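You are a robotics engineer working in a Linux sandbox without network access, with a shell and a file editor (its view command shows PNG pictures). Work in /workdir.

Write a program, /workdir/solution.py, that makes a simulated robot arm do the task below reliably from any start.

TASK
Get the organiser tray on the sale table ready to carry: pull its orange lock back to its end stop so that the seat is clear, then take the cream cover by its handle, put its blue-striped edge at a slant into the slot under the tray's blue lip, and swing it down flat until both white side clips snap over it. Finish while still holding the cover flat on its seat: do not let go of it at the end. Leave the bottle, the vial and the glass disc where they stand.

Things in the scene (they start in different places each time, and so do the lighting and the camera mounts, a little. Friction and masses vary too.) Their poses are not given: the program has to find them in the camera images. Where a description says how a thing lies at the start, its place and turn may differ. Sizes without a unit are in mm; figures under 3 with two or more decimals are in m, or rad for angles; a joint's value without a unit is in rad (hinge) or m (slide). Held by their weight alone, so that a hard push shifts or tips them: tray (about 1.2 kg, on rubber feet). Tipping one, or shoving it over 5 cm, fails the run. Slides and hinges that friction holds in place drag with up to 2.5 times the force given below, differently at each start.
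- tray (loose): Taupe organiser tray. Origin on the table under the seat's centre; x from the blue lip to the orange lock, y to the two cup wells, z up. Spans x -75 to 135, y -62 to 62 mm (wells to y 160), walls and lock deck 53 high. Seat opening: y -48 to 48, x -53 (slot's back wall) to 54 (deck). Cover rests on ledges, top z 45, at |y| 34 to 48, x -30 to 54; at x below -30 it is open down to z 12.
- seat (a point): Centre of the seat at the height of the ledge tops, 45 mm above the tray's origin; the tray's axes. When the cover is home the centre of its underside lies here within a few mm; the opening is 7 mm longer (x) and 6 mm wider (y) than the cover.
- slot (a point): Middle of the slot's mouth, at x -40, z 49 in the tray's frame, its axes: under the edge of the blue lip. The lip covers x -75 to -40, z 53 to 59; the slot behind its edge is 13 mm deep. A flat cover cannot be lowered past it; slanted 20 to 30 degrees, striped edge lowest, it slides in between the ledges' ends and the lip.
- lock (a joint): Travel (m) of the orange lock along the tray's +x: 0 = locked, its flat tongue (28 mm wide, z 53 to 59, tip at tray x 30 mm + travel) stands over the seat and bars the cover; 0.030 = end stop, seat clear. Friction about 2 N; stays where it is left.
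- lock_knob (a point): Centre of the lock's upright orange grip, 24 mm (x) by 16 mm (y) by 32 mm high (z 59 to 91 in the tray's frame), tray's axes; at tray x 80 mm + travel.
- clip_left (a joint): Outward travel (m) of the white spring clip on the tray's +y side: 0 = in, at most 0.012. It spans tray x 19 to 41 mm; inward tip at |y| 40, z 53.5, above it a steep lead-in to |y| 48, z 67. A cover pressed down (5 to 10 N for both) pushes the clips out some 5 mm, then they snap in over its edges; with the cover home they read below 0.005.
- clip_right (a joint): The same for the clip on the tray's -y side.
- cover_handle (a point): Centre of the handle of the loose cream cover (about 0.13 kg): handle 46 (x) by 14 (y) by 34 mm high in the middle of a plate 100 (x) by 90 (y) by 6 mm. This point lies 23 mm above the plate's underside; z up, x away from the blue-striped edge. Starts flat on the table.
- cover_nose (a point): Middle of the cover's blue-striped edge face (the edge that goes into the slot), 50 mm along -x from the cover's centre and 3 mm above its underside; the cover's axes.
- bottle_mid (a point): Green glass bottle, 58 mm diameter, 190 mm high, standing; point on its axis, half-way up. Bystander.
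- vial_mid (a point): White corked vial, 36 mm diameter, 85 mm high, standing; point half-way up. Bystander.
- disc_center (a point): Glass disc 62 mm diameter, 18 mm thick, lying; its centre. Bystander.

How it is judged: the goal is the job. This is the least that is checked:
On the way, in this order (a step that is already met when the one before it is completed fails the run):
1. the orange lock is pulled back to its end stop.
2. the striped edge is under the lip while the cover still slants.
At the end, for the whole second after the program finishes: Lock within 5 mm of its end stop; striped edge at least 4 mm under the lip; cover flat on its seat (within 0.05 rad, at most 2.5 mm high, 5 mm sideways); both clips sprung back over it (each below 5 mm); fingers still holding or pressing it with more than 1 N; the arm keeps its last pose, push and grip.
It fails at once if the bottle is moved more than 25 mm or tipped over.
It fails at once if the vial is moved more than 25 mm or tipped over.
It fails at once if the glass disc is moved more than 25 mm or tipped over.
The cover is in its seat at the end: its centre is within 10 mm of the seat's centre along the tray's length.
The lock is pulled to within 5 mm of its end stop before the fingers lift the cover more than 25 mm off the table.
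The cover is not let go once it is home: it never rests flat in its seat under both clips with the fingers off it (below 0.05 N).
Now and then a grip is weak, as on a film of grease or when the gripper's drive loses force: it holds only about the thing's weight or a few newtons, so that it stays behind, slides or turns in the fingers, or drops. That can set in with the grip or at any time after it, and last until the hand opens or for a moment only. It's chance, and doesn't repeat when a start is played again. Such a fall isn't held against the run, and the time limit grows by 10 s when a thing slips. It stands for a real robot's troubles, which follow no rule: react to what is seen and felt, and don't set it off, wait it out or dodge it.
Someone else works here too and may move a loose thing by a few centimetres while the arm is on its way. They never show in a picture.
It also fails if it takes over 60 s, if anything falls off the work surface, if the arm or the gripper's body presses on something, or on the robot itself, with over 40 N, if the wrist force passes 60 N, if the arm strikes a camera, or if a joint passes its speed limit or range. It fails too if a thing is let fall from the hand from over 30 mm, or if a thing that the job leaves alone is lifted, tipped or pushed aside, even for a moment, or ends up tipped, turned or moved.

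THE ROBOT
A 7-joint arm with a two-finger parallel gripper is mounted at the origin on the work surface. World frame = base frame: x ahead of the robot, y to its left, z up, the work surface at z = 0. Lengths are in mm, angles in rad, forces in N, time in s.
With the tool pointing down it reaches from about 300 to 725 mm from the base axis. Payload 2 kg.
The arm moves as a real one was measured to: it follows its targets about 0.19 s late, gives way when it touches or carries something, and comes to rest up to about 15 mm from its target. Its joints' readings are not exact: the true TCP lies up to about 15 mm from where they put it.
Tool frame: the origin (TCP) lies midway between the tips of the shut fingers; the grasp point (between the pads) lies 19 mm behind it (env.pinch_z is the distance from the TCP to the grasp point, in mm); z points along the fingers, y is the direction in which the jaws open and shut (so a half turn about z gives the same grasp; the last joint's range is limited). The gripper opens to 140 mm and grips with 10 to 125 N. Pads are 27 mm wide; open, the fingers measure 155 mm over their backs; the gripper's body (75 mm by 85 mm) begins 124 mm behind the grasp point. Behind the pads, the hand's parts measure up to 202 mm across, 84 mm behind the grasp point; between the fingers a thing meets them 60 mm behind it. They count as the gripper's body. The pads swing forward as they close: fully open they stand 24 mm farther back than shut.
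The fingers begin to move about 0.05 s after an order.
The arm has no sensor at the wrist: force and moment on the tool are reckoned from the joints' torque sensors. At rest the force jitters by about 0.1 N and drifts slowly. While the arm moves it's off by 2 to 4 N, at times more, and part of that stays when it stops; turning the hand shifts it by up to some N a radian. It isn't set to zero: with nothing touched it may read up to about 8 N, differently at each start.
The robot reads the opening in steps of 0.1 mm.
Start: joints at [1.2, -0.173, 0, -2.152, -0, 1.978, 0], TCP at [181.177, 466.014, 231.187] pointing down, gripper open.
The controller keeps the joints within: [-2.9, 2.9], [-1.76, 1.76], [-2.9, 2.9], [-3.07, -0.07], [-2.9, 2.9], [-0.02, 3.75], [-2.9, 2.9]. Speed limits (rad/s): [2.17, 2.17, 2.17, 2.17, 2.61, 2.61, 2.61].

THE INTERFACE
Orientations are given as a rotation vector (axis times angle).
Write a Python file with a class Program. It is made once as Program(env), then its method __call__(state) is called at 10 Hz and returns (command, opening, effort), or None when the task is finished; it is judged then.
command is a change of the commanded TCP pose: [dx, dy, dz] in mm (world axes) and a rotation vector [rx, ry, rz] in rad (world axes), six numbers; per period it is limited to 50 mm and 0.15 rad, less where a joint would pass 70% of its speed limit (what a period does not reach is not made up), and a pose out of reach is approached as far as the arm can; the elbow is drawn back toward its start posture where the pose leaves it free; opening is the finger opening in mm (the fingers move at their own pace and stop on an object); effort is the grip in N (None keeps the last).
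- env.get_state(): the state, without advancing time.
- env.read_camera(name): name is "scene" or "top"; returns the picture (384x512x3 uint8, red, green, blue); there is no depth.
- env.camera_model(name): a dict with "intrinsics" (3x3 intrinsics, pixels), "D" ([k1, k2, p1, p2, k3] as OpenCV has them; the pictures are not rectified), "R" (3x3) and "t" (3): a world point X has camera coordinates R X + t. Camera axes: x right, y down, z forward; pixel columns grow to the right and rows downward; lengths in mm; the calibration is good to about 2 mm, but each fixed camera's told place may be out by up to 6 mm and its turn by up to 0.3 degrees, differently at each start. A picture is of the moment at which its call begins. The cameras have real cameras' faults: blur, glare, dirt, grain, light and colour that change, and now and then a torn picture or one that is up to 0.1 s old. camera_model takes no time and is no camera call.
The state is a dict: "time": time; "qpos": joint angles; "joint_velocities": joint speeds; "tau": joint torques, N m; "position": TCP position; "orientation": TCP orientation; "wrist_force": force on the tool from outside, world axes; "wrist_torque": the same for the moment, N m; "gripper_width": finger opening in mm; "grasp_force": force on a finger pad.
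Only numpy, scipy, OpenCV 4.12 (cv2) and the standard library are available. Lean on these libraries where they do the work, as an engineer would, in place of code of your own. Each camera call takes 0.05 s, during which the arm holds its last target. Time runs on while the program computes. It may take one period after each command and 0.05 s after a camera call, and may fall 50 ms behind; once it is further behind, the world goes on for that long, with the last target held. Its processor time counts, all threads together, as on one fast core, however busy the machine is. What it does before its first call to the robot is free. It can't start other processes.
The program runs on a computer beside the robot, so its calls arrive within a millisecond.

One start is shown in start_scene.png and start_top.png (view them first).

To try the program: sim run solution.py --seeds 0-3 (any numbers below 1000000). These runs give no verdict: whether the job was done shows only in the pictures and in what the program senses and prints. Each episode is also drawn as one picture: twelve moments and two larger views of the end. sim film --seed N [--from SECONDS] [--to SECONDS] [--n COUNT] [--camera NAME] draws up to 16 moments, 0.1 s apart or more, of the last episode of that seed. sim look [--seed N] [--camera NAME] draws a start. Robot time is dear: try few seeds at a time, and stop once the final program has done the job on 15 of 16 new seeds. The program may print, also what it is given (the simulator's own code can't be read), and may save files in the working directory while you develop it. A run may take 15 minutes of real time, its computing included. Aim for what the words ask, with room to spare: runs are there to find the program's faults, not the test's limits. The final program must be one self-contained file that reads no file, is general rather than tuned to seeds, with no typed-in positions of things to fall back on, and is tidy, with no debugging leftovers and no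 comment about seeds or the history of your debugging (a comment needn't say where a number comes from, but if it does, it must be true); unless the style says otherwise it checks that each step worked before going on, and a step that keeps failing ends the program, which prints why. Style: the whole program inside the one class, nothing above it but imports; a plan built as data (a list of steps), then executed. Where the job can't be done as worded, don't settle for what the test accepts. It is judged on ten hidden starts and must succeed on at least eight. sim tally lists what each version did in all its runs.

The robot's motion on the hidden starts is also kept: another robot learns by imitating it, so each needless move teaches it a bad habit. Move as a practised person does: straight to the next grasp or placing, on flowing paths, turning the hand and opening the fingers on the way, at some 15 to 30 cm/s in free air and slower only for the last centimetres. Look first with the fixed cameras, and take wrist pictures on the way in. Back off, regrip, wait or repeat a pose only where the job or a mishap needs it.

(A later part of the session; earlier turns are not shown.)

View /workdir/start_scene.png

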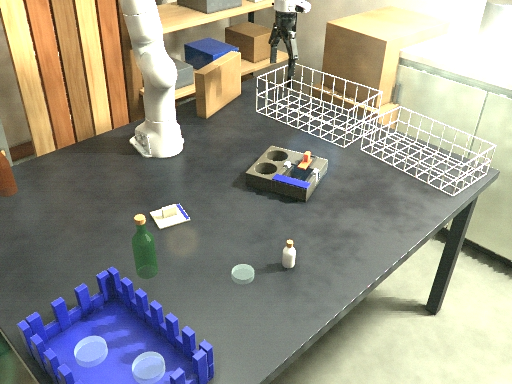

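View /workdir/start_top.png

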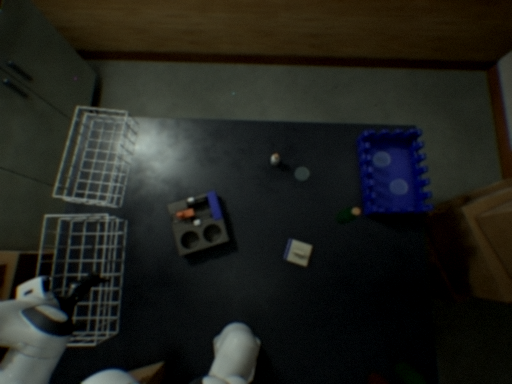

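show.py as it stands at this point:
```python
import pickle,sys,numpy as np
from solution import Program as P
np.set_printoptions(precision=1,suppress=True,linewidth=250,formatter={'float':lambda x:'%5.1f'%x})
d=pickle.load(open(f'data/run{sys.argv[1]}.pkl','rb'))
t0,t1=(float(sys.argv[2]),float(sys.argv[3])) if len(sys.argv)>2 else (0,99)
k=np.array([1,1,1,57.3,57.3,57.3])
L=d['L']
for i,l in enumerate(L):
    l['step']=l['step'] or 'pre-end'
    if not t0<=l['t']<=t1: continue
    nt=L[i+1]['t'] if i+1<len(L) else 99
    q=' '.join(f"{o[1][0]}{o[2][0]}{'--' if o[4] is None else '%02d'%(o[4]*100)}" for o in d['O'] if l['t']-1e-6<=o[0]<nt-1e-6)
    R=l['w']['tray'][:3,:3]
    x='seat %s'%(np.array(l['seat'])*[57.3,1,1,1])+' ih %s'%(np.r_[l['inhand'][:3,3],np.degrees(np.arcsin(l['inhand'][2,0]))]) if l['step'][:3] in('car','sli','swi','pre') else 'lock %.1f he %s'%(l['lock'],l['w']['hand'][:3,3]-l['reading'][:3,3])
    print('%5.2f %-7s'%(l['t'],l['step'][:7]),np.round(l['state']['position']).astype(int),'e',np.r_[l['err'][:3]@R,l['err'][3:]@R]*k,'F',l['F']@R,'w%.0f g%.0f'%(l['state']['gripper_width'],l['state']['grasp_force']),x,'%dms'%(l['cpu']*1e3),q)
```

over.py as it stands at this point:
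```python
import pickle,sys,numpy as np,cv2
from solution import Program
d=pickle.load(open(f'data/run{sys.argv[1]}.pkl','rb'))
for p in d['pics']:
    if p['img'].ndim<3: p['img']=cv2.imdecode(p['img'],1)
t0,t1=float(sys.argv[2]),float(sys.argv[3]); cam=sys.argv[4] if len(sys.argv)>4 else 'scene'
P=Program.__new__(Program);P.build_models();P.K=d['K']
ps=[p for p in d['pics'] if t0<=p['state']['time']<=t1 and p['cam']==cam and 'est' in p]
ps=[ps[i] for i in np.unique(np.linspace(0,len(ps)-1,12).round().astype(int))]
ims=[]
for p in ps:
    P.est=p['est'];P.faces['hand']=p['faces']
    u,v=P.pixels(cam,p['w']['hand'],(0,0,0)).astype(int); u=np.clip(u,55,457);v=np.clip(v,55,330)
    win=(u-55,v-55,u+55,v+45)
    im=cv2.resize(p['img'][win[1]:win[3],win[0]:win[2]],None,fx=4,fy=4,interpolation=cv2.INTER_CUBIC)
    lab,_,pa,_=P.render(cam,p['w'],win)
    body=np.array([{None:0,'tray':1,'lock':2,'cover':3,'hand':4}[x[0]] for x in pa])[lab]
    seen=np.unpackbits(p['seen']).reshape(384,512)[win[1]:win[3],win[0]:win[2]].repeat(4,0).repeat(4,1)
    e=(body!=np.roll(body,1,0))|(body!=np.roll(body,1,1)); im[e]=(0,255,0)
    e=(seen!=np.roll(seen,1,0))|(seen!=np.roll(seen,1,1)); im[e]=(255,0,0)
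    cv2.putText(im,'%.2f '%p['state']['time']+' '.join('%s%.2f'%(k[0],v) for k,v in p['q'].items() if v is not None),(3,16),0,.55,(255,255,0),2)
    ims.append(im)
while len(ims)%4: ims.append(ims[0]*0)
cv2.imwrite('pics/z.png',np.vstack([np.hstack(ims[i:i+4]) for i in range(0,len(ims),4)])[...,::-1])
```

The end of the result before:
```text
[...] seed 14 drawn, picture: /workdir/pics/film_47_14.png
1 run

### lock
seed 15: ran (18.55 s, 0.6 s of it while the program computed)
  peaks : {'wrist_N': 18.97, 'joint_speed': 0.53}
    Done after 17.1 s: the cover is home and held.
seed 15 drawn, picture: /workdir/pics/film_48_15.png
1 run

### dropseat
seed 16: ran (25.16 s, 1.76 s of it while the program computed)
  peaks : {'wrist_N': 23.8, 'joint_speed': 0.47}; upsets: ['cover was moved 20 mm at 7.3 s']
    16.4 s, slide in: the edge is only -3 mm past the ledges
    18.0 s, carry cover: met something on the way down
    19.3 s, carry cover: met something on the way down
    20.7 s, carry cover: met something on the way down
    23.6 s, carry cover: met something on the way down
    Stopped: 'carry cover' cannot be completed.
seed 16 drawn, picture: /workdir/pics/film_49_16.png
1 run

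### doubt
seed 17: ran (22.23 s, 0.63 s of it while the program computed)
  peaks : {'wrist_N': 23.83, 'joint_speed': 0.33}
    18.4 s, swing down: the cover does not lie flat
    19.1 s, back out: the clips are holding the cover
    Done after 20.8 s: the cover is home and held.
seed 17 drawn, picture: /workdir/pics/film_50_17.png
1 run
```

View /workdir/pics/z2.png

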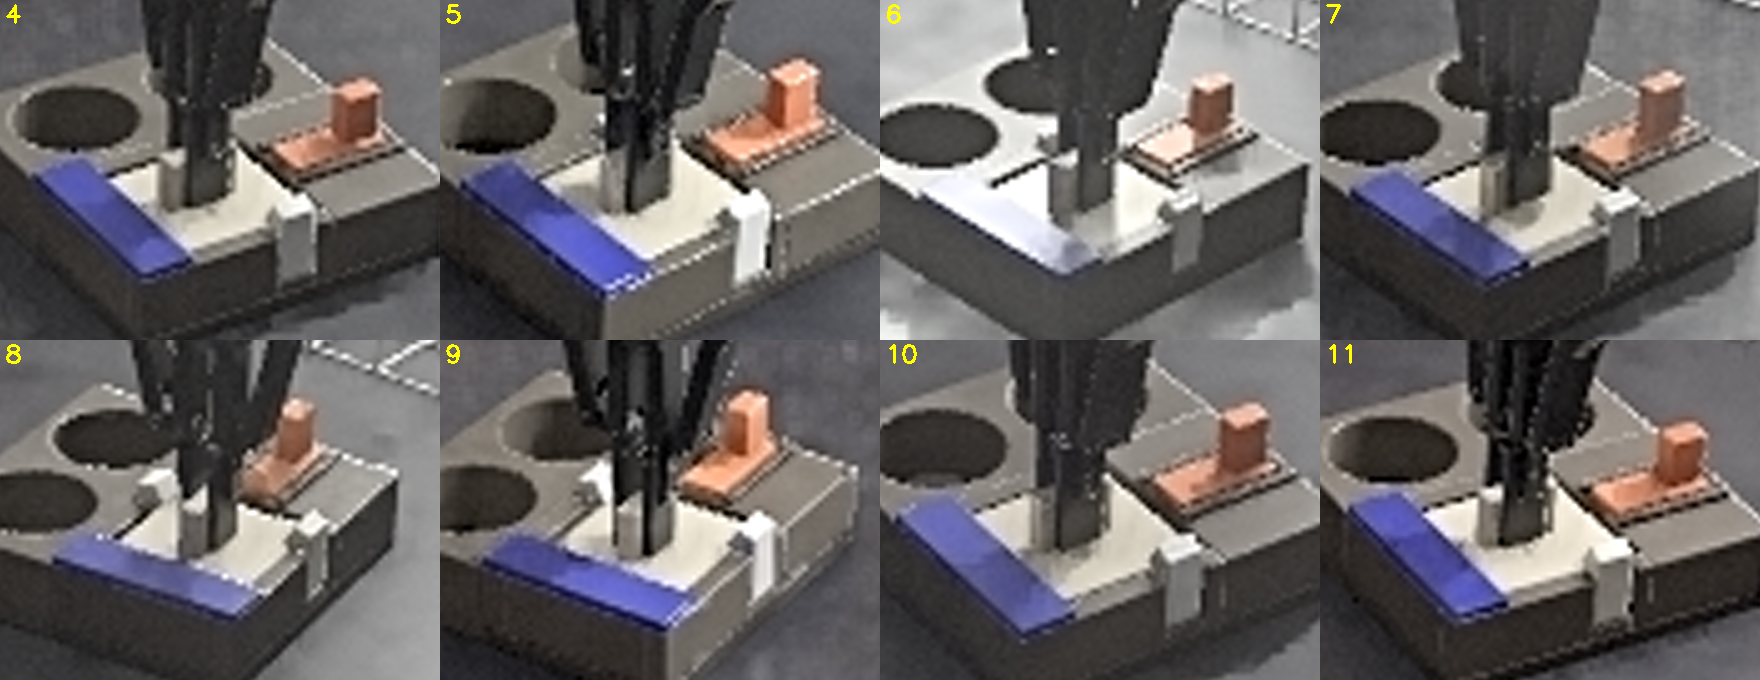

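```bash
cd /workdir; python3 summ.py 12 13 14 15 16 17; python3 show.py 13 12.3 21 | cut -c1-240;python3 show.py 16 13.5 19.5 | cut -c1-240; python3 over.py 16 14 21; cp pics/z.png pics/z2.png; python3 over.py 13 12.5 20
```

View /workdir/pics/z2.png

View /workdir/pics/z.png

```text
== 12 griploc@3.9 pullloc@4.3 reachco@5.5 gripcov@9.7 carryco@10.2 setcove@12.1 reachco@15.6 gripcov@16.0 setcove@16.4 reachco@17.0 gripcov@17.4 setcove@17.8 reachco@18.4 gripcov@18.8 carryco@19.2
  knob [ 4.7 -1.7 -2.6] -> [ 5.9 -0.  -3.6] he [-3.2 -0.6 -3. ] lock 4.6 end 29.6 later 28.4 tray moved 0.7 maxF 12.5
  inhand [-1.7  0.  10.5] he [-5.3  5.8 -3.7]
  inhand [-1.1 -0.  11.1] he [-4.1  5.7 -3.8]
== 13 griploc@3.5 pullloc@4.0 reachco@5.2 gripcov@8.4 carryco@8.9 slidein@13.8 backout@15.6 carryco@18.3 slidein@20.7 swingdo@21.6 END@23.4
  knob [ 0.8 -1.5 -0.6] -> [ 2.  -0.1 -1.6] he [ 0.8  0.7 -1.1] lock 5.3 end 30.0 later 29.4 tray moved 0.6 maxF 15.5
  inhand [-0.7 -0.  12.1] he [-2.5  3.4 -1.5]
   slide in seat [27.2 -7.8  5.3 -3.8] F [-0.3  2.4  3.5] ih [-3.5 -0.  10.9] -0.3 lock 29.5
  inhand [-3.9 -0.1 11.8] he [-4.5  0.1 -1.8]
   slide in seat [27.1 -4.2  6.8 -0.5] F [-1.6 -0.6  0.1] ih [-4.  -0.1 11.9] -0.2 lock 30.1
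   swing down seat [27.  20.1  1.3 -0.6] F [-0.4 -0.4  0.4] ih [-4.1 -0.2 12. ] -0.2 lock 30.4
   None seat [ 0.  23.1  1.5 -0.3] F [-0.8  4.6 15.7] ih [-4.2 -0.2 12.1] -0.3 lock 30.2
   slide maxF [10.9  3.2 15. ] tray moved 9.2 q7 4.3 2.2 minq {'tray': 0.7, 'lock': 0.83, 'cover': 0.79, 'hand': 0.44}
== 14 griploc@4.0 pullloc@4.5 reachco@5.7 gripcov@9.7 carryco@10.1 slidein@14.8 swingdo@15.8 END@17.6
  knob [ 3.3 -1.9 -1.7] -> [ 5.3 -0.2 -3.6] he [-4.2  2.2 -3.2] lock 5.7 end 30.0 later 29.0 tray moved 0.9 maxF 13.5
  inhand [-1.3 -0.  11.4] he [-2.4  7.1 -3.2]
   slide in seat [27.2 -6.6  5.7  2.2] F [-0.6  0.3 -0.5] ih [-1.  -0.1 10.8] -0.2 lock 29.9
   swing down seat [27.  20.3  1.4  3.7] F [ 0.3 -0.8  1.5] ih [-1.3 -0.1 10.8] -0.3 lock 29.7
   None seat [-0.2 23.4  0.5  1.8] F [ 0.2 -2.5 12.2] ih [-1.5 -0.2 10.9] -0.4 lock 29.1
   slide maxF [0.6 1.6 1.2] tray moved 0.4 q7 4.1 2.5 minq {'tray': 0.64, 'lock': 0.74, 'cover': 0.61, 'hand': 0.35}
== 15 griploc@3.6 pullloc@4.1 reachco@5.3 gripcov@9.4 carryco@9.8 slidein@14.3 swingdo@15.2 END@17.1
  knob [ 2.2 -2.1 -0.9] -> [ 3.6 -0.2 -2.3] he [-1.5  0.3 -0.6] lock 6.2 end 30.0 later 29.6 tray moved 1.0 maxF 23.8
  inhand [-2.6  0.  10. ] he [-1.3  6.7 -3.9]
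   slide in seat [27.2 -4.1  5.   0. ] F [-1.2  0.7 -1.9] ih [-2.5 -0.   9.5] -0.6 lock 30.2
   swing down seat [27.1 22.1  1.2 -0.3] F [ 0.   0.6 -0.6] ih [-2.7 -0.   9.7] -0.7 lock 29.9
   None seat [ 0.1 23.   1.1 -0.3] F [-4.9  5.  15.6] ih [-2.9 -0.   9.8] -0.7 lock 29.4
   slide maxF [1.2 0.7 1.9] tray moved 0.7 q7 3.1 2.3 minq {'tray': 0.7, 'lock': 0.76, 'cover': 0.77, 'hand': 0.43}
== 16 griploc@4.1 pullloc@4.6 reachco@5.8 gripcov@9.3 carryco@9.7 slidein@14.6 carryco@16.4
  knob [ 1.7 -2.8 -0.5] -> [ 4.  -0.2 -2.3] he [-2.8  1.  -0.5] lock 2.5 end 30.0 later 29.8 tray moved 0.3 maxF 15.0
  inhand [-1.2 -0.   9.9] he [-0.2  7.2 -4.5]
   slide in seat [27.4 -6.9  6.3 -1.6] F [ 0.3 -0.7  6.3] ih [ 1.8 -0.1 13. ] -1.1 lock 30.6
  inhand [ 1.9 -0.1 13.1] he [-2.3  4.9 -3.6]
   slide maxF [12.2  2.  20.1] tray moved 23.2 q7 2.6 1.4 minq {'tray': 0.48, 'lock': 0.53, 'cover': 0.19, 'hand': 0.3}
== 17 griploc@4.2 pullloc@4.7 reachco@5.9 gripcov@9.8 carryco@10.2 slidein@14.7 swingdo@15.6 backout@18.4 swingdo@19.1 END@20.7
  knob [ 3.6 -3.9 -0.8] -> [ 6.8 -0.3 -3.3] he [-6.1  5.3 -2.5] lock 4.2 end 30.0 later 31.0 tray moved 0.4 maxF 12.5
  inhand [-2.3 -0.  10.7] he [-2.2  7.1 -3.3]
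   slide in seat [26.9 -3.6  7.5  0.7] F [ 0.3 -0.2 -0.4] ih [-1.3  0.  10.3] 0.0 lock 32.2
   swing down seat [26.7 20.9  1.1  3.2] F [3.6 0.6 1. ] ih [-1.3  0.  10.5] 0.1 lock 32.6
   swing down seat [ 8.5 24.6 -1.6  2.9] F [ 2.4 -0.7 -5.1] ih [-3.4 -2.6 10.1] -7.3 lock 32.5
   None seat [ 1.  27.7  2.3  2. ] F [-4.   5.  13.8] ih [-4.  -2.6 10.8] -8.2 lock 32.6
   slide maxF [1.7 0.6 0.8] tray moved 0.8 q7 1.9 1.9 minq {'tray': 0.72, 'lock': 0.62, 'cover': 0.63, 'hand': 0.5}
12.44 carry c [485 120 143] e [  2.7  -6.0  -0.8  -0.8   0.0  -0.1] F [  0.0   0.0   0.0] w11 g79 seat [ 20.4  19.9  80.2 -10.9] ih [ -2.3  -0.0  10.9  -0.2] 46ms st77 sl84 sc75 sh60
12.59 carry c [489 130 140] e [  3.6  -3.1  -0.7  -0.2  -0.1  -0.7] F [  0.0   0.0   0.0] w11 g79 seat [ 22.6  10.4  72.9 -13.1] ih [ -2.6  -0.0  10.8  -0.2] 55ms st74 sl84 sc76 sh69
12.74 carry c [493 141 136] e [  2.0  -0.7  -1.0  -0.1  -0.0  -0.4] F [  0.0   0.0   0.0] w11 g79 seat [ 24.6  -0.6  64.3 -12.4] ih [ -2.6  -0.0  10.8  -0.2] 26ms tt77 tl-- tc--
12.89 carry c [495 152 132] e [ -1.1   0.5  -1.0  -0.3   0.1   0.5] F [  0.0   0.0   0.0] w11 g79 seat [ 26.0 -10.7  54.7  -8.0] ih [ -2.9  -0.0  10.8  -0.2] 52ms st75 sl86 sc81 sh76
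13.04 carry c [497 159 127] e [ -2.9   1.4  -1.0  -0.6   0.3   1.0] F [  0.0   0.0   0.0] w11 g79 seat [ 26.9 -13.0  47.6   3.5] ih [ -3.1  -0.0  10.8  -0.2] 92ms st60 sl83 sc82 sh79
13.24 carry c [499 165 116] e [ -2.3   2.4  -2.0  -0.7   0.3   1.1] F [  0.0   0.0   0.0] w11 g79 seat [ 27.2 -13.1  35.3   5.1] ih [ -3.1  -0.0  10.8  -0.2] 22ms tt-- tl-- tc--
13.39 carry c [497 167 106] e [ -0.2  -2.4  -1.1  -0.9   0.0   1.7] F [  0.0   0.0   0.0] w11 g79 seat [ 27.0 -14.0  23.6   1.9] ih [ -3.3  -0.0  10.9  -0.2] 74ms st78 sl89 sc88 sh85
13.54 carry c [497 168  95] e [  1.3  -3.8   0.6  -0.9  -0.2   2.0] F [  0.6   0.2  -0.1] w11 g79 seat [ 26.8 -10.1  13.6   0.6] ih [ -3.4  -0.0  10.8  -0.3] 52ms st81 sl91 sc86 sh78
13.69 carry c [501 167  88] e [ -1.5   1.7   1.6  -0.7  -0.0   1.2] F [  0.5   0.5   0.3] w11 g79 seat [ 26.9  -7.3   7.2  -2.7] ih [ -3.4  -0.0  10.8  -0.3] 23ms tt-- tl-- tc--
13.84 slide i [502 168  87] e [ -4.3   5.0   0.5  -0.5   0.3   0.1] F [ -0.3   2.4   3.5] w11 g80 seat [ 27.2  -7.8   5.3  -3.8] ih [ -3.5  -0.0  10.9  -0.3] 58ms st76 sl86 sc77 sh81
13.99 slide i [502 168  87] e [ -4.7   5.8  -0.4  -0.3   0.4  -0.1] F [ -0.6   3.2   5.2] w11 g80 seat [ 27.3  -7.9   5.0  -4.2] ih [ -3.4  -0.1  11.0  -0.2] 39ms st75 sl88 sc79 sh81
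14.14 slide i [502 168  87] e [ -5.1   5.1  -1.5  -0.1   0.5  -0.1] F [  1.3   2.4   5.7] w11 g80 seat [ 27.4  -7.5   4.8  -4.1] ih [ -3.4  -0.1  11.0  -0.2] 21ms tt-- tl-- tc--
14.29 slide i [501 167  86] e [ -7.5   4.1  -4.0   0.2   0.8  -0.2] F [  3.6   1.3   6.0] w11 g80 seat [ 27.7  -6.8   4.8  -3.9] ih [ -3.4  -0.1  11.2  -0.2] 39ms st75 sl86 sc79 sh80
14.44 slide i [500 166  86] e [-10.2   3.7  -7.0   0.5   1.1  -0.4] F [  6.5   1.2   6.8] w11 g80 seat [ 28.0  -5.7   4.9  -3.9] ih [ -3.3  -0.1  11.2  -0.3] 39ms st76 sl87 sc82 sh81
14.59 slide i [500 163  86] e [-12.1   3.8  -9.2   0.7   1.2  -0.5] F [  7.1   1.4   8.0] w11 g80 seat [ 28.2  -2.9   5.8  -4.2] ih [ -3.3  -0.1  11.2  -0.3] 24ms tt74 tl-- tc--
14.74 slide i [499 160  85] e [-11.8   3.7  -9.6   0.8   1.2  -0.4] F [  7.3   1.1  10.0] w11 g80 seat [ 28.2  -0.0   7.0  -4.1] ih [ -3.4  -0.1  11.2  -0.3] 38ms st79 sl91 sc83 sh74
14.89 slide i [499 159  85] e [-10.3   3.8  -9.4   0.8   1.2  -0.3] F [  8.9   1.0  10.8] w11 g80 seat [ 28.2   1.1   7.5  -4.0] ih [ -3.4  -0.1  11.3  -0.3] 39ms st78 sl90 sc85 sh80
15.04 slide i [499 158  85] e [ -9.4   3.8  -8.8   0.8   1.2  -0.3] F [  9.9   0.9  11.6] w11 g80 seat [ 28.2   1.5   7.6  -4.1] ih [ -3.4  -0.1  11.3  -0.3] 25ms tt78 tl-- tc--
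15.19 slide i [499 157  85] e [ -8.3   4.8  -7.1   0.8   1.2  -0.2] F [ 10.0   2.6  14.2] w11 g81 seat [ 28.2   2.4   7.8  -4.1] ih [ -3.5  -0.1  11.3  -0.3] 41ms st79 sl90 sc86 sh83
15.34 slide i [499 157  85] e [ -7.4   4.2  -6.8   0.8   1.2  -0.1] F [ 10.5   1.6  14.5] w11 g81 seat [ 28.2   2.8   7.9  -3.9] ih [ -3.6  -0.1  11.4  -0.3] 45ms st79 sl89 sc85 sh82
15.49 slide i [499 157  85] e [ -6.9   4.0  -6.5   0.8   1.2  -0.1] F [ 10.9   1.2  15.0] w11 g81 seat [ 28.2   3.0   7.9  -3.9] ih [ -3.6  -0.1  11.4  -0.3] 26ms tt86 tl-- tc--
15.64 back ou [498 157  84] e [  6.9   0.4   9.3   0.0   0.0   0.0] F [ 11.5   0.7  15.6] w11 g81 lock 29.4 he [ -4.6   0.6  -2.0] 41ms st78 sl90 sc86 sh85
15.79 back ou [498 157  84] e [  6.7  -0.9   7.3   0.1  -0.2  -0.3] F [ 10.8  -0.9  12.1] w11 g80 lock 29.4 he [ -4.6   0.5  -2.0] 40ms st79 sl90 sc87 sh83
15.94 back ou [497 153  86] e [  7.9  -1.0  -2.6  -0.2  -1.3   0.3] F [  6.0  -0.6  -1.6] w11 g79 lock 29.4 he [ -4.7   0.5  -2.0] 26ms tt74 tl-- tc--
16.09 back ou [495 150  86] e [ 10.5  -2.0  -4.0  -0.4  -1.9   0.9] F [  4.6  -1.1  -2.2] w11 g79 lock 29.5 he [ -4.7   0.5  -2.0] 64ms st80 sl89 sc88 sh84
16.24 back ou [495 150  86] e [ 11.2  -2.4  -4.0  -0.3  -1.8   0.9] F [  5.4  -2.1  -1.3] w11 g79 lock 29.6 he [ -4.7   0.4  -2.0] 43ms st81 sl90 sc87 sh82
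16.39 back ou [495 149  86] e [  7.9  -0.3  -3.0  -0.4  -1.4   0.7] F [  5.6  -1.2   1.6] w11 g80 lock 29.6 he [ -4.7   0.4  -2.0] 26ms tt66 tl-- tc--
16.54 back ou [495 149  86] e [  4.2   0.7  -3.1  -0.2  -1.0   0.4] F [  3.7  -1.1   2.7] w11 g80 lock 29.7 he [ -4.6   0.4  -2.0] 40ms st82 sl86 sc87 sh79
16.69 back ou [495 149  86] e [  4.2   0.8  -3.2  -0.0  -0.7   0.3] F [  2.9  -1.7   3.6] w11 g80 lock 29.8 he [ -4.6   0.4  -1.9] 48ms st81 sl88 sc88 sh83
16.84 back ou [495 150  86] e [  4.5   1.1  -3.7   0.2  -0.4   0.3] F [  2.5  -1.8   4.0] w11 g80 lock 29.8 he [ -4.6   0.4  -1.9] 24ms tt68 tl-- tc--
16.99 back ou [495 150  86] e [  4.3   0.8  -4.4   0.3  -0.2   0.2] F [  1.9  -2.6   3.9] w11 g80 lock 29.9 he [ -4.6   0.3  -1.9] 46ms st80 sl86 sc86 sh86
17.14 back ou [494 150  85] e [  3.8   0.5  -6.4   0.3  -0.1   0.2] F [  0.6  -2.3   0.4] w11 g79 lock 30.0 he [ -4.6   0.3  -1.9] 44ms st81 sl90 sc88 sh85
17.29 back ou [487 151  77] e [  5.1  -6.2   1.4  -0.4  -0.4   0.1] F [  1.9  -2.7   0.9] w11 g80 lock 30.0 he [ -4.6   0.3  -1.8] 25ms tt75 tl-- tc--
17.44 back ou [487 151  75] e [  4.5  -4.8   5.4  -0.4  -0.4   0.0] F [  1.0  -0.4   4.7] w11 g80 lock 30.0 he [ -4.6   0.2  -1.8] 46ms st80 sl83 sc85 sh80
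17.59 back ou [487 151  75] e [  4.2  -4.3   4.9  -0.3  -0.4   0.0] F [  0.1   0.2   3.5] w11 g80 lock 30.1 he [ -4.5   0.2  -1.8] 49ms st79 sl85 sc84 sh78
17.74 back ou [487 151  75] e [  4.5  -3.7   5.3  -0.3  -0.5   0.0] F [ -0.8   0.7   2.7] w11 g80 lock 30.1 he [ -4.6   0.2  -1.8] 27ms tt76 tl-- tc--
17.89 back ou [487 151  75] e [  5.0  -3.2   6.0  -0.3  -0.5  -0.0] F [ -1.6   1.5   2.2] w11 g80 lock 30.1 he [ -4.5   0.2  -1.8] 47ms st79 sl86 sc84 sh78
18.04 back ou [488 152  76] e [  5.5  -2.7   6.6  -0.3  -0.5  -0.1] F [ -2.4   1.8   1.5] w11 g80 lock 30.2 he [ -4.5   0.2  -1.8] 61ms st79 sl85 sc84 sh77
18.19 back ou [489 153  77] e [  5.0  -2.1   5.8  -0.1  -0.5  -0.2] F [ -1.7   1.3   0.7] w11 g80 lock 30.2 he [ -4.5   0.1  -1.8] 26ms tt79 tl-- tc--
18.34 carry c [491 157  79] e [  2.8  -1.8   3.8   0.1  -0.4  -0.5] F [  0.0   0.0   0.0] w11 g80 seat [ 26.5   0.4   1.1   1.2] ih [ -3.9  -0.1  11.8  -0.2] 44ms st82 sl89 sc85 sh81
18.49 carry c [492 160  80] e [ -0.9  -1.1   2.5   0.3  -0.1  -0.6] F [  0.0   0.0   0.0] w11 g79 seat [ 26.8  -3.7   0.7   0.5] ih [ -3.9  -0.1  11.8  -0.2] 48ms st81 sl88 sc84 sh82
18.64 carry c [495 163  85] e [ -4.5   1.8   5.6   0.4   0.0  -0.2] F [  0.5  -0.5  -0.5] w11 g79 seat [ 26.9  -8.8   2.5  -2.2] ih [ -3.9  -0.1  11.8  -0.2] 22ms tt-- tl-- tc--
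18.79 carry c [498 166  99] e [ -8.2   4.3   8.7   0.2   0.6   0.2] F [  0.4  -0.6  -0.4] w11 g79 seat [ 27.5 -19.0  13.1  -4.3] ih [ -3.9  -0.1  11.8  -0.2] 42ms st81 sl90 sc84 sh76
18.94 carry c [500 166 116] e [ -8.6   6.1   2.3   0.5   0.9   0.4] F [  0.0   0.0   0.0] w11 g79 seat [ 27.9 -27.6  27.7  -6.3] ih [ -4.0  -0.1  11.8  -0.2] 49ms st81 sl86 sc85 sh83
19.09 carry c [498 163 127] e [ -6.3   4.8  -4.8   0.5   0.8   0.3] F [  0.0   0.0   0.0] w11 g79 seat [ 27.8 -29.4  38.4  -5.3] ih [ -4.0  -0.1  11.8  -0.2] 31ms tt-- tl-- tc--
19.24 carry c [496 160 126] e [ -4.0   2.7 -10.7   0.3   0.7   0.4] F [  0.0   0.0   0.0] w11 g79 seat [ 27.7 -26.1  39.2  -2.8] ih [ -4.0  -0.1  11.8  -0.3] 74ms st80 sl84 sc85 sh79
19.39 carry c [487 159 116] e [ -1.3  -5.7 -11.5  -0.9   0.4   0.4] F [  0.0   0.0   0.0] w11 g79 seat [ 27.4 -18.3  32.2   7.2] ih [ -4.0  -0.1  11.8  -0.3] 66ms st80 sl87 sc88 sh81
19.54 carry c [482 156 103] e [  2.3 -10.3  -6.7  -1.6  -0.1   0.2] F [  0.0   0.0   0.0] w11 g79 seat [ 26.8  -8.7  23.2  11.7] ih [ -4.0  -0.1  11.8  -0.3] 39ms tt84 tl-- tc--
19.69 carry c [483 152  93] e [  5.5  -8.6  -0.1  -1.3  -0.7  -0.1] F [ -0.1  -0.2  -0.7] w11 g79 seat [ 26.2  -0.8  15.9   9.4] ih [ -4.0  -0.1  11.9  -0.2] 61ms st83 sl84 sc87 sh83
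19.84 carry c [486 152  88] e [  5.7  -5.2   4.2  -0.8  -0.8  -0.2] F [ -0.6   0.3   0.1] w11 g79 seat [ 26.1   1.5  11.6   5.6] ih [ -4.0  -0.1  11.9  -0.2] 72ms st84 sl87 sc86 sh82
19.99 carry c [489 154  88] e [  3.4  -2.8   4.0  -0.4  -0.5  -0.2] F [ -0.7   0.1   0.3] w11 g79 seat [ 26.4  -0.6  10.5   2.7] ih [ -4.0  -0.1  11.9  -0.2] 37ms tt83 tl-- tc--
20.14 carry c [490 156  89] e [  1.3  -1.8   3.0  -0.2  -0.3  -0.1] F [ -1.1   0.1  -0.0] w11 g79 seat [ 26.7  -3.1  10.2   1.6] ih [ -4.0  -0.1  11.9  -0.3] 78ms st83 sl90 sc87 sh79
20.29 carry c [491 157  90] e [  0.3  -0.9   2.0  -0.1  -0.2  -0.1] F [ -1.1  -0.1  -0.3] w11 g79 seat [ 26.7  -4.6  10.3   0.9] ih [ -4.0  -0.1  11.9  -0.2] 74ms st85 sl89 sc86 sh79
20.44 carry c [492 157  90] e [ -0.5  -0.3  -1.5  -0.0   0.0  -0.0] F [ -1.2  -0.2  -0.2] w11 g79 seat [ 27.0  -5.5  10.2   0.2] ih [ -4.0  -0.1  11.9  -0.2] 39ms tt62 tl-- tc--
20.59 carry c [493 158  89] e [ -1.0   0.4  -4.7   0.1   0.2  -0.0] F [ -1.1  -0.2  -0.2] w11 g79 seat [ 27.1  -5.6   8.9  -0.6] ih [ -4.0  -0.1  11.9  -0.2] 75ms st82 sl91 sc84 sh76
20.74 slide i [493 158  86] e [ -1.6   0.1  -3.5   0.0   0.2  -0.0] F [ -1.6  -0.6   0.1] w11 g79 seat [ 27.1  -4.2   6.8  -0.5] ih [ -4.0  -0.1  11.9  -0.2] 67ms st84 sl89 sc86 sh81
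20.89 slide i [493 157  84] e [ -1.2   0.1  -1.2  -0.0   0.1  -0.0] F [ -1.3  -0.5   0.1] w11 g79 seat [ 27.0  -2.8   4.9  -0.4] ih [ -4.0  -0.1  11.9  -0.2] 39ms tt70 tl-- tc--
13.57 carry c [551  13  94] e [ -3.2   1.3  -4.3   0.2   0.7   0.3] F [ -0.8  -1.4   1.7] w9 g78 seat [ 27.6  -7.8   7.0  -1.2] ih [  1.8  -0.1  12.9  -1.1] 74ms st57 sl59 sc36 sh44
13.72 carry c [551  13  94] e [ -3.3   1.6  -5.4   0.2   0.6   0.3] F [ -1.0  -1.2   2.1] w9 g78 seat [ 27.6  -7.7   6.7  -1.4] ih [  1.8  -0.1  12.9  -1.1] 44ms tt89 tl81 tc--
13.87 carry c [551  13  94] e [ -3.3   1.7  -5.1   0.2   0.6   0.3] F [ -0.9  -0.9   3.2] w9 g78 seat [ 27.6  -7.5   6.3  -1.5] ih [  1.8  -0.1  13.0  -1.1] 90ms st55 sl62 sc34 sh48
14.02 carry c [551  13  93] e [ -3.2   1.6  -5.0   0.2   0.6   0.3] F [ -0.7  -0.9   3.8] w9 g78 seat [ 27.6  -7.5   6.2  -1.5] ih [  1.8  -0.1  13.0  -1.1] 78ms st56 sl60 sc33 sh40
14.17 carry c [551  13  93] e [ -3.2   1.6  -4.8   0.2   0.6   0.2] F [ -0.4  -0.9   4.6] w9 g78 seat [ 27.5  -7.2   6.3  -1.5] ih [  1.8  -0.1  13.0  -1.1] 35ms tt90 tl80 tc--
14.32 carry c [551  13  93] e [ -3.2   1.5  -4.7   0.2   0.5   0.1] F [ -0.2  -0.9   5.2] w9 g78 seat [ 27.5  -7.2   6.2  -1.6] ih [  1.8  -0.1  13.0  -1.1] 72ms st56 sl60 sc34 sh43
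14.47 carry c [551  13  93] e [ -3.1   1.5  -4.6   0.2   0.5   0.0] F [  0.1  -0.7   5.8] w9 g78 seat [ 27.4  -7.1   6.2  -1.7] ih [  1.8  -0.1  13.0  -1.1] 85ms st56 sl59 sc34 sh42
14.62 slide i [551  13  93] e [ -2.8   1.1  -0.8   0.2   0.4  -0.0] F [  0.3  -0.7   6.3] w9 g78 seat [ 27.4  -6.9   6.3  -1.6] ih [  1.8  -0.1  13.0  -1.1] 48ms tt90 tl82 tc--
14.77 slide i [551  13  93] e [ -2.5   1.1  -0.5   0.2   0.4  -0.1] F [  0.9  -0.7   6.8] w9 g78 seat [ 27.4  -6.9   6.2  -1.6] ih [  1.8  -0.1  13.0  -1.1] 85ms st56 sl58 sc33 sh41
14.92 slide i [551  13  93] e [ -3.3   1.0  -1.1   0.2   0.4  -0.0] F [  2.4  -0.8   7.6] w9 g77 seat [ 27.4  -6.7   6.2  -1.6] ih [  1.8  -0.1  13.0  -1.1] 74ms st56 sl61 sc34 sh43
15.07 slide i [551  11  92] e [ -5.5   0.7  -2.8   0.2   0.5  -0.0] F [  4.0  -1.4   8.8] w9 g77 seat [ 27.4  -5.2   6.4  -1.5] ih [  1.8  -0.1  13.0  -1.1] 39ms tt87 tl75 tc--
15.22 slide i [551  10  92] e [ -8.2   0.3  -5.0   0.3   0.5  -0.1] F [  7.8  -2.0  10.8] w9 g77 seat [ 27.4  -4.5   6.5  -1.6] ih [  1.8  -0.1  13.0  -1.1] 80ms st54 sl60 sc33 sh40
15.37 slide i [551  10  92] e [-11.7   1.1  -6.7   0.3   0.5  -0.1] F [ 10.0  -1.0  13.3] w9 g77 seat [ 27.5  -4.3   6.5  -1.6] ih [  1.8  -0.1  13.1  -1.1] 92ms st58 sl68 sc31 sh45
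15.52 slide i [551   9  92] e [-13.2   2.0  -7.2   0.3   0.5  -0.1] F [ 10.5   0.2  15.4] w9 g78 seat [ 27.5  -3.4   6.8  -1.8] ih [  1.8  -0.1  13.1  -1.1] 42ms tt90 tl79 tc--
15.67 slide i [551   6  92] e [-10.3   2.4  -6.2   0.4   0.6   0.1] F [ 11.3   0.5  17.6] w9 g78 seat [ 27.5  -3.9   6.5  -2.5] ih [  1.8  -0.1  13.1  -1.1] 96ms st53 sl60 sc32 sh39
15.82 slide i [551   2  92] e [ -6.4   2.8  -5.8   0.4   0.6   0.4] F [ 11.9   0.8  18.3] w9 g78 seat [ 27.5  -2.4   7.1  -2.8] ih [  1.9  -0.1  13.1  -1.1] 97ms st55 sl64 sc27 sh45
15.97 slide i [551  -2  92] e [ -5.2   3.2  -5.5   0.4   0.6   0.4] F [ 11.4   0.8  18.7] w9 g78 seat [ 27.5  -1.5   7.6  -2.6] ih [  1.9  -0.1  13.1  -1.1] 50ms tt89 tl77 tc--
16.12 slide i [551  -4  92] e [ -5.7   3.5  -5.0   0.4   0.6   0.3] F [ 11.5   0.9  19.5] w9 g78 seat [ 27.5  -2.7   6.9  -2.4] ih [  1.9  -0.1  13.1  -1.1] 75ms st56 sl62 sc35 sh39
16.27 slide i [551  -4  92] e [ -7.6   3.1  -4.6   0.4   0.6   0.1] F [ 12.2   0.7  20.1] w9 g78 seat [ 27.6  -3.1   6.6  -2.2] ih [  1.9  -0.1  13.1  -1.1] 105ms st57 sl60 sc29 sh37
16.42 carry c [551  -4  92] e [  0.0   0.0   0.0   0.0   0.0   0.0] F [  0.0   0.0   0.0] w9 g78 seat [ 27.6  -3.0   6.6  -2.2] ih [  1.9  -0.1  13.1  -1.1] 5ms 
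16.52 carry c [551  -4  92] e [ -0.2   0.0   0.0  -0.0   0.0  -0.0] F [  0.0   0.0   0.0] w9 g78 seat [ 27.6  -3.4   6.5  -2.3] ih [  1.9  -0.1  13.1  -1.1] 51ms tt89 tl80 tc--
16.67 carry c [550  -7  93] e [  2.5   0.0   2.6  -0.1  -0.7  -0.4] F [  0.0   0.0   0.0] w9 g76 seat [ 26.9  -4.8   7.4  -2.8] ih [  1.9  -0.1  13.1  -1.1] 106ms st56 sl65 sc27 sh42
16.82 carry c [548 -12  98] e [  8.2  -1.0  10.5  -0.4  -1.7  -0.8] F [ -2.3   0.4  -2.8] w9 g77 seat [ 25.9  -7.0  13.3  -1.3] ih [  1.9  -0.1  13.1  -1.1] 115ms st52 sl60 sc41 sh37
16.97 carry c [549 -17 113] e [ 12.9   0.1  12.7  -0.2  -2.1  -1.0] F [  0.0   0.0   0.0] w9 g77 seat [ 25.4  -8.2  29.3  -2.4] ih [  1.9  -0.1  13.1  -1.1] 50ms tt91 tl-- tc--
17.12 carry c [550 -23 130] e [ 16.5   2.7   5.1   0.4  -1.9  -0.5] F [  0.0   0.0   0.0] w9 g77 seat [ 25.5 -10.9  47.1  -5.5] ih [  1.9  -0.1  13.1  -1.1] 84ms st51 sl51 sc37 sh36
17.27 carry c [549 -24 140] e [ 15.1   1.9  -2.6   0.6  -1.5  -0.2] F [  0.0   0.0   0.0] w9 g77 seat [ 25.7 -15.2  56.8  -4.4] ih [  2.0  -0.1  13.2  -1.1] 135ms st48 st48 sl56 sc34 sh55
17.47 carry c [545 -23 138] e [ 11.0  -1.2  -8.5   0.2  -1.2  -0.2] F [  0.0   0.0   0.0] w9 g77 seat [ 25.8 -14.8  54.5   0.1] ih [  2.0  -0.1  13.2  -1.1] 41ms tt90 tl84 tc--
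17.62 carry c [539 -21 129] e [  8.4  -7.9  -9.0  -0.9  -0.9  -0.3] F [  0.0   0.0   0.0] w9 g77 seat [ 26.0 -12.1  44.9   8.6] ih [  2.0  -0.1  13.2  -1.1] 149ms st44 st44 sl52 sc30 sh35
17.82 carry c [536 -16 110] e [  4.3 -11.3  -3.4  -2.0  -0.5   0.1] F [  0.0   0.0   0.0] w9 g77 seat [ 26.4  -7.3  25.6  13.4] ih [  2.0  -0.1  13.2  -1.1] 67ms st50 sl57 sc37 sh30
17.98 carry c [538 -13 104] e [  0.0   0.0   0.0   0.0   0.0   0.0] F [  0.0   0.0   0.0] w9 g77 seat [ 27.0  -8.0  18.6  11.2] ih [  2.0  -0.1  13.2  -1.1] 54ms tt89 tl88 tc--
18.12 carry c [541 -13 104] e [ -0.7   2.7  -0.3   0.5   0.2   0.0] F [  0.0   0.0   0.0] w9 g77 seat [ 27.2  -9.1  18.8   7.9] ih [  2.0  -0.1  13.2  -1.1] 160ms st49 st49 sl56 sc23 sh29
18.34 carry c [542 -14 107] e [ -0.5   3.8   7.9   0.7   0.2   0.1] F [  0.0   0.0   0.0] w9 g77 seat [ 27.1 -10.0  20.8   6.5] ih [  2.0  -0.1  13.2  -1.1] 165ms st49 st49 sl64 sc17 sh34
18.57 carry c [549 -13 123] e [ -1.4   5.2  14.0   0.5   0.4   0.2] F [  0.0   0.0   0.0] w9 g77 seat [ 27.3 -19.0  34.2  -1.2] ih [  2.0  -0.1  13.2  -1.1] 54ms tt89 tl89 tc--
18.72 carry c [550 -13 126] e [ -1.1   4.2   0.8   0.4   0.4   0.3] F [  0.0   0.0   0.0] w9 g77 seat [ 27.3 -20.7  37.4  -2.8] ih [  2.0  -0.1  13.2  -1.1] 73ms st53 sl54 sc38 sh42
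18.87 carry c [546 -12 122] e [ -1.5  -1.2  -9.2  -0.4   0.4   0.4] F [  0.0   0.0   0.0] w9 g77 seat [ 27.3 -19.4  33.6   2.0] ih [  2.0  -0.1  13.2  -1.1] 65ms st53 sl52 sc34 sh37
19.02 carry c [541 -11 115] e [ -2.0  -6.4 -11.0  -1.2   0.5   0.4] F [  0.0   0.0   0.0] w9 g77 seat [ 27.4 -16.2  26.9   8.1] ih [  2.0  -0.1  13.2  -1.1] 32ms tt89 tl83 tc--
19.17 carry c [540 -12 104] e [ -0.7  -7.6  -6.7  -1.3   0.2   0.2] F [ -0.0  -0.7  -0.2] w9 g77 seat [ 27.1  -9.8  17.9   9.1] ih [  2.0  -0.1  13.2  -1.1] 86ms st50 sl54 sc20 sh31
19.32 carry c [541 -11  96] e [  0.0   0.0   0.0   0.0   0.0   0.0] F [  0.0   0.0   0.0] w9 g82 seat [ 26.9  -7.5  10.1   7.6] ih [  2.0  -0.1  13.2  -1.1] 74ms st53 sl61 sc23 sh38
19.47 carry c [544 -11  96] e [  0.1   2.8  -0.3   0.4   0.0   0.1] F [  0.0   0.0   0.0] w9 g80 seat [ 26.9  -7.6  10.7   4.5] ih [  2.0  -0.1  13.2  -1.1] 44ms tt88 tl83 tc--
```

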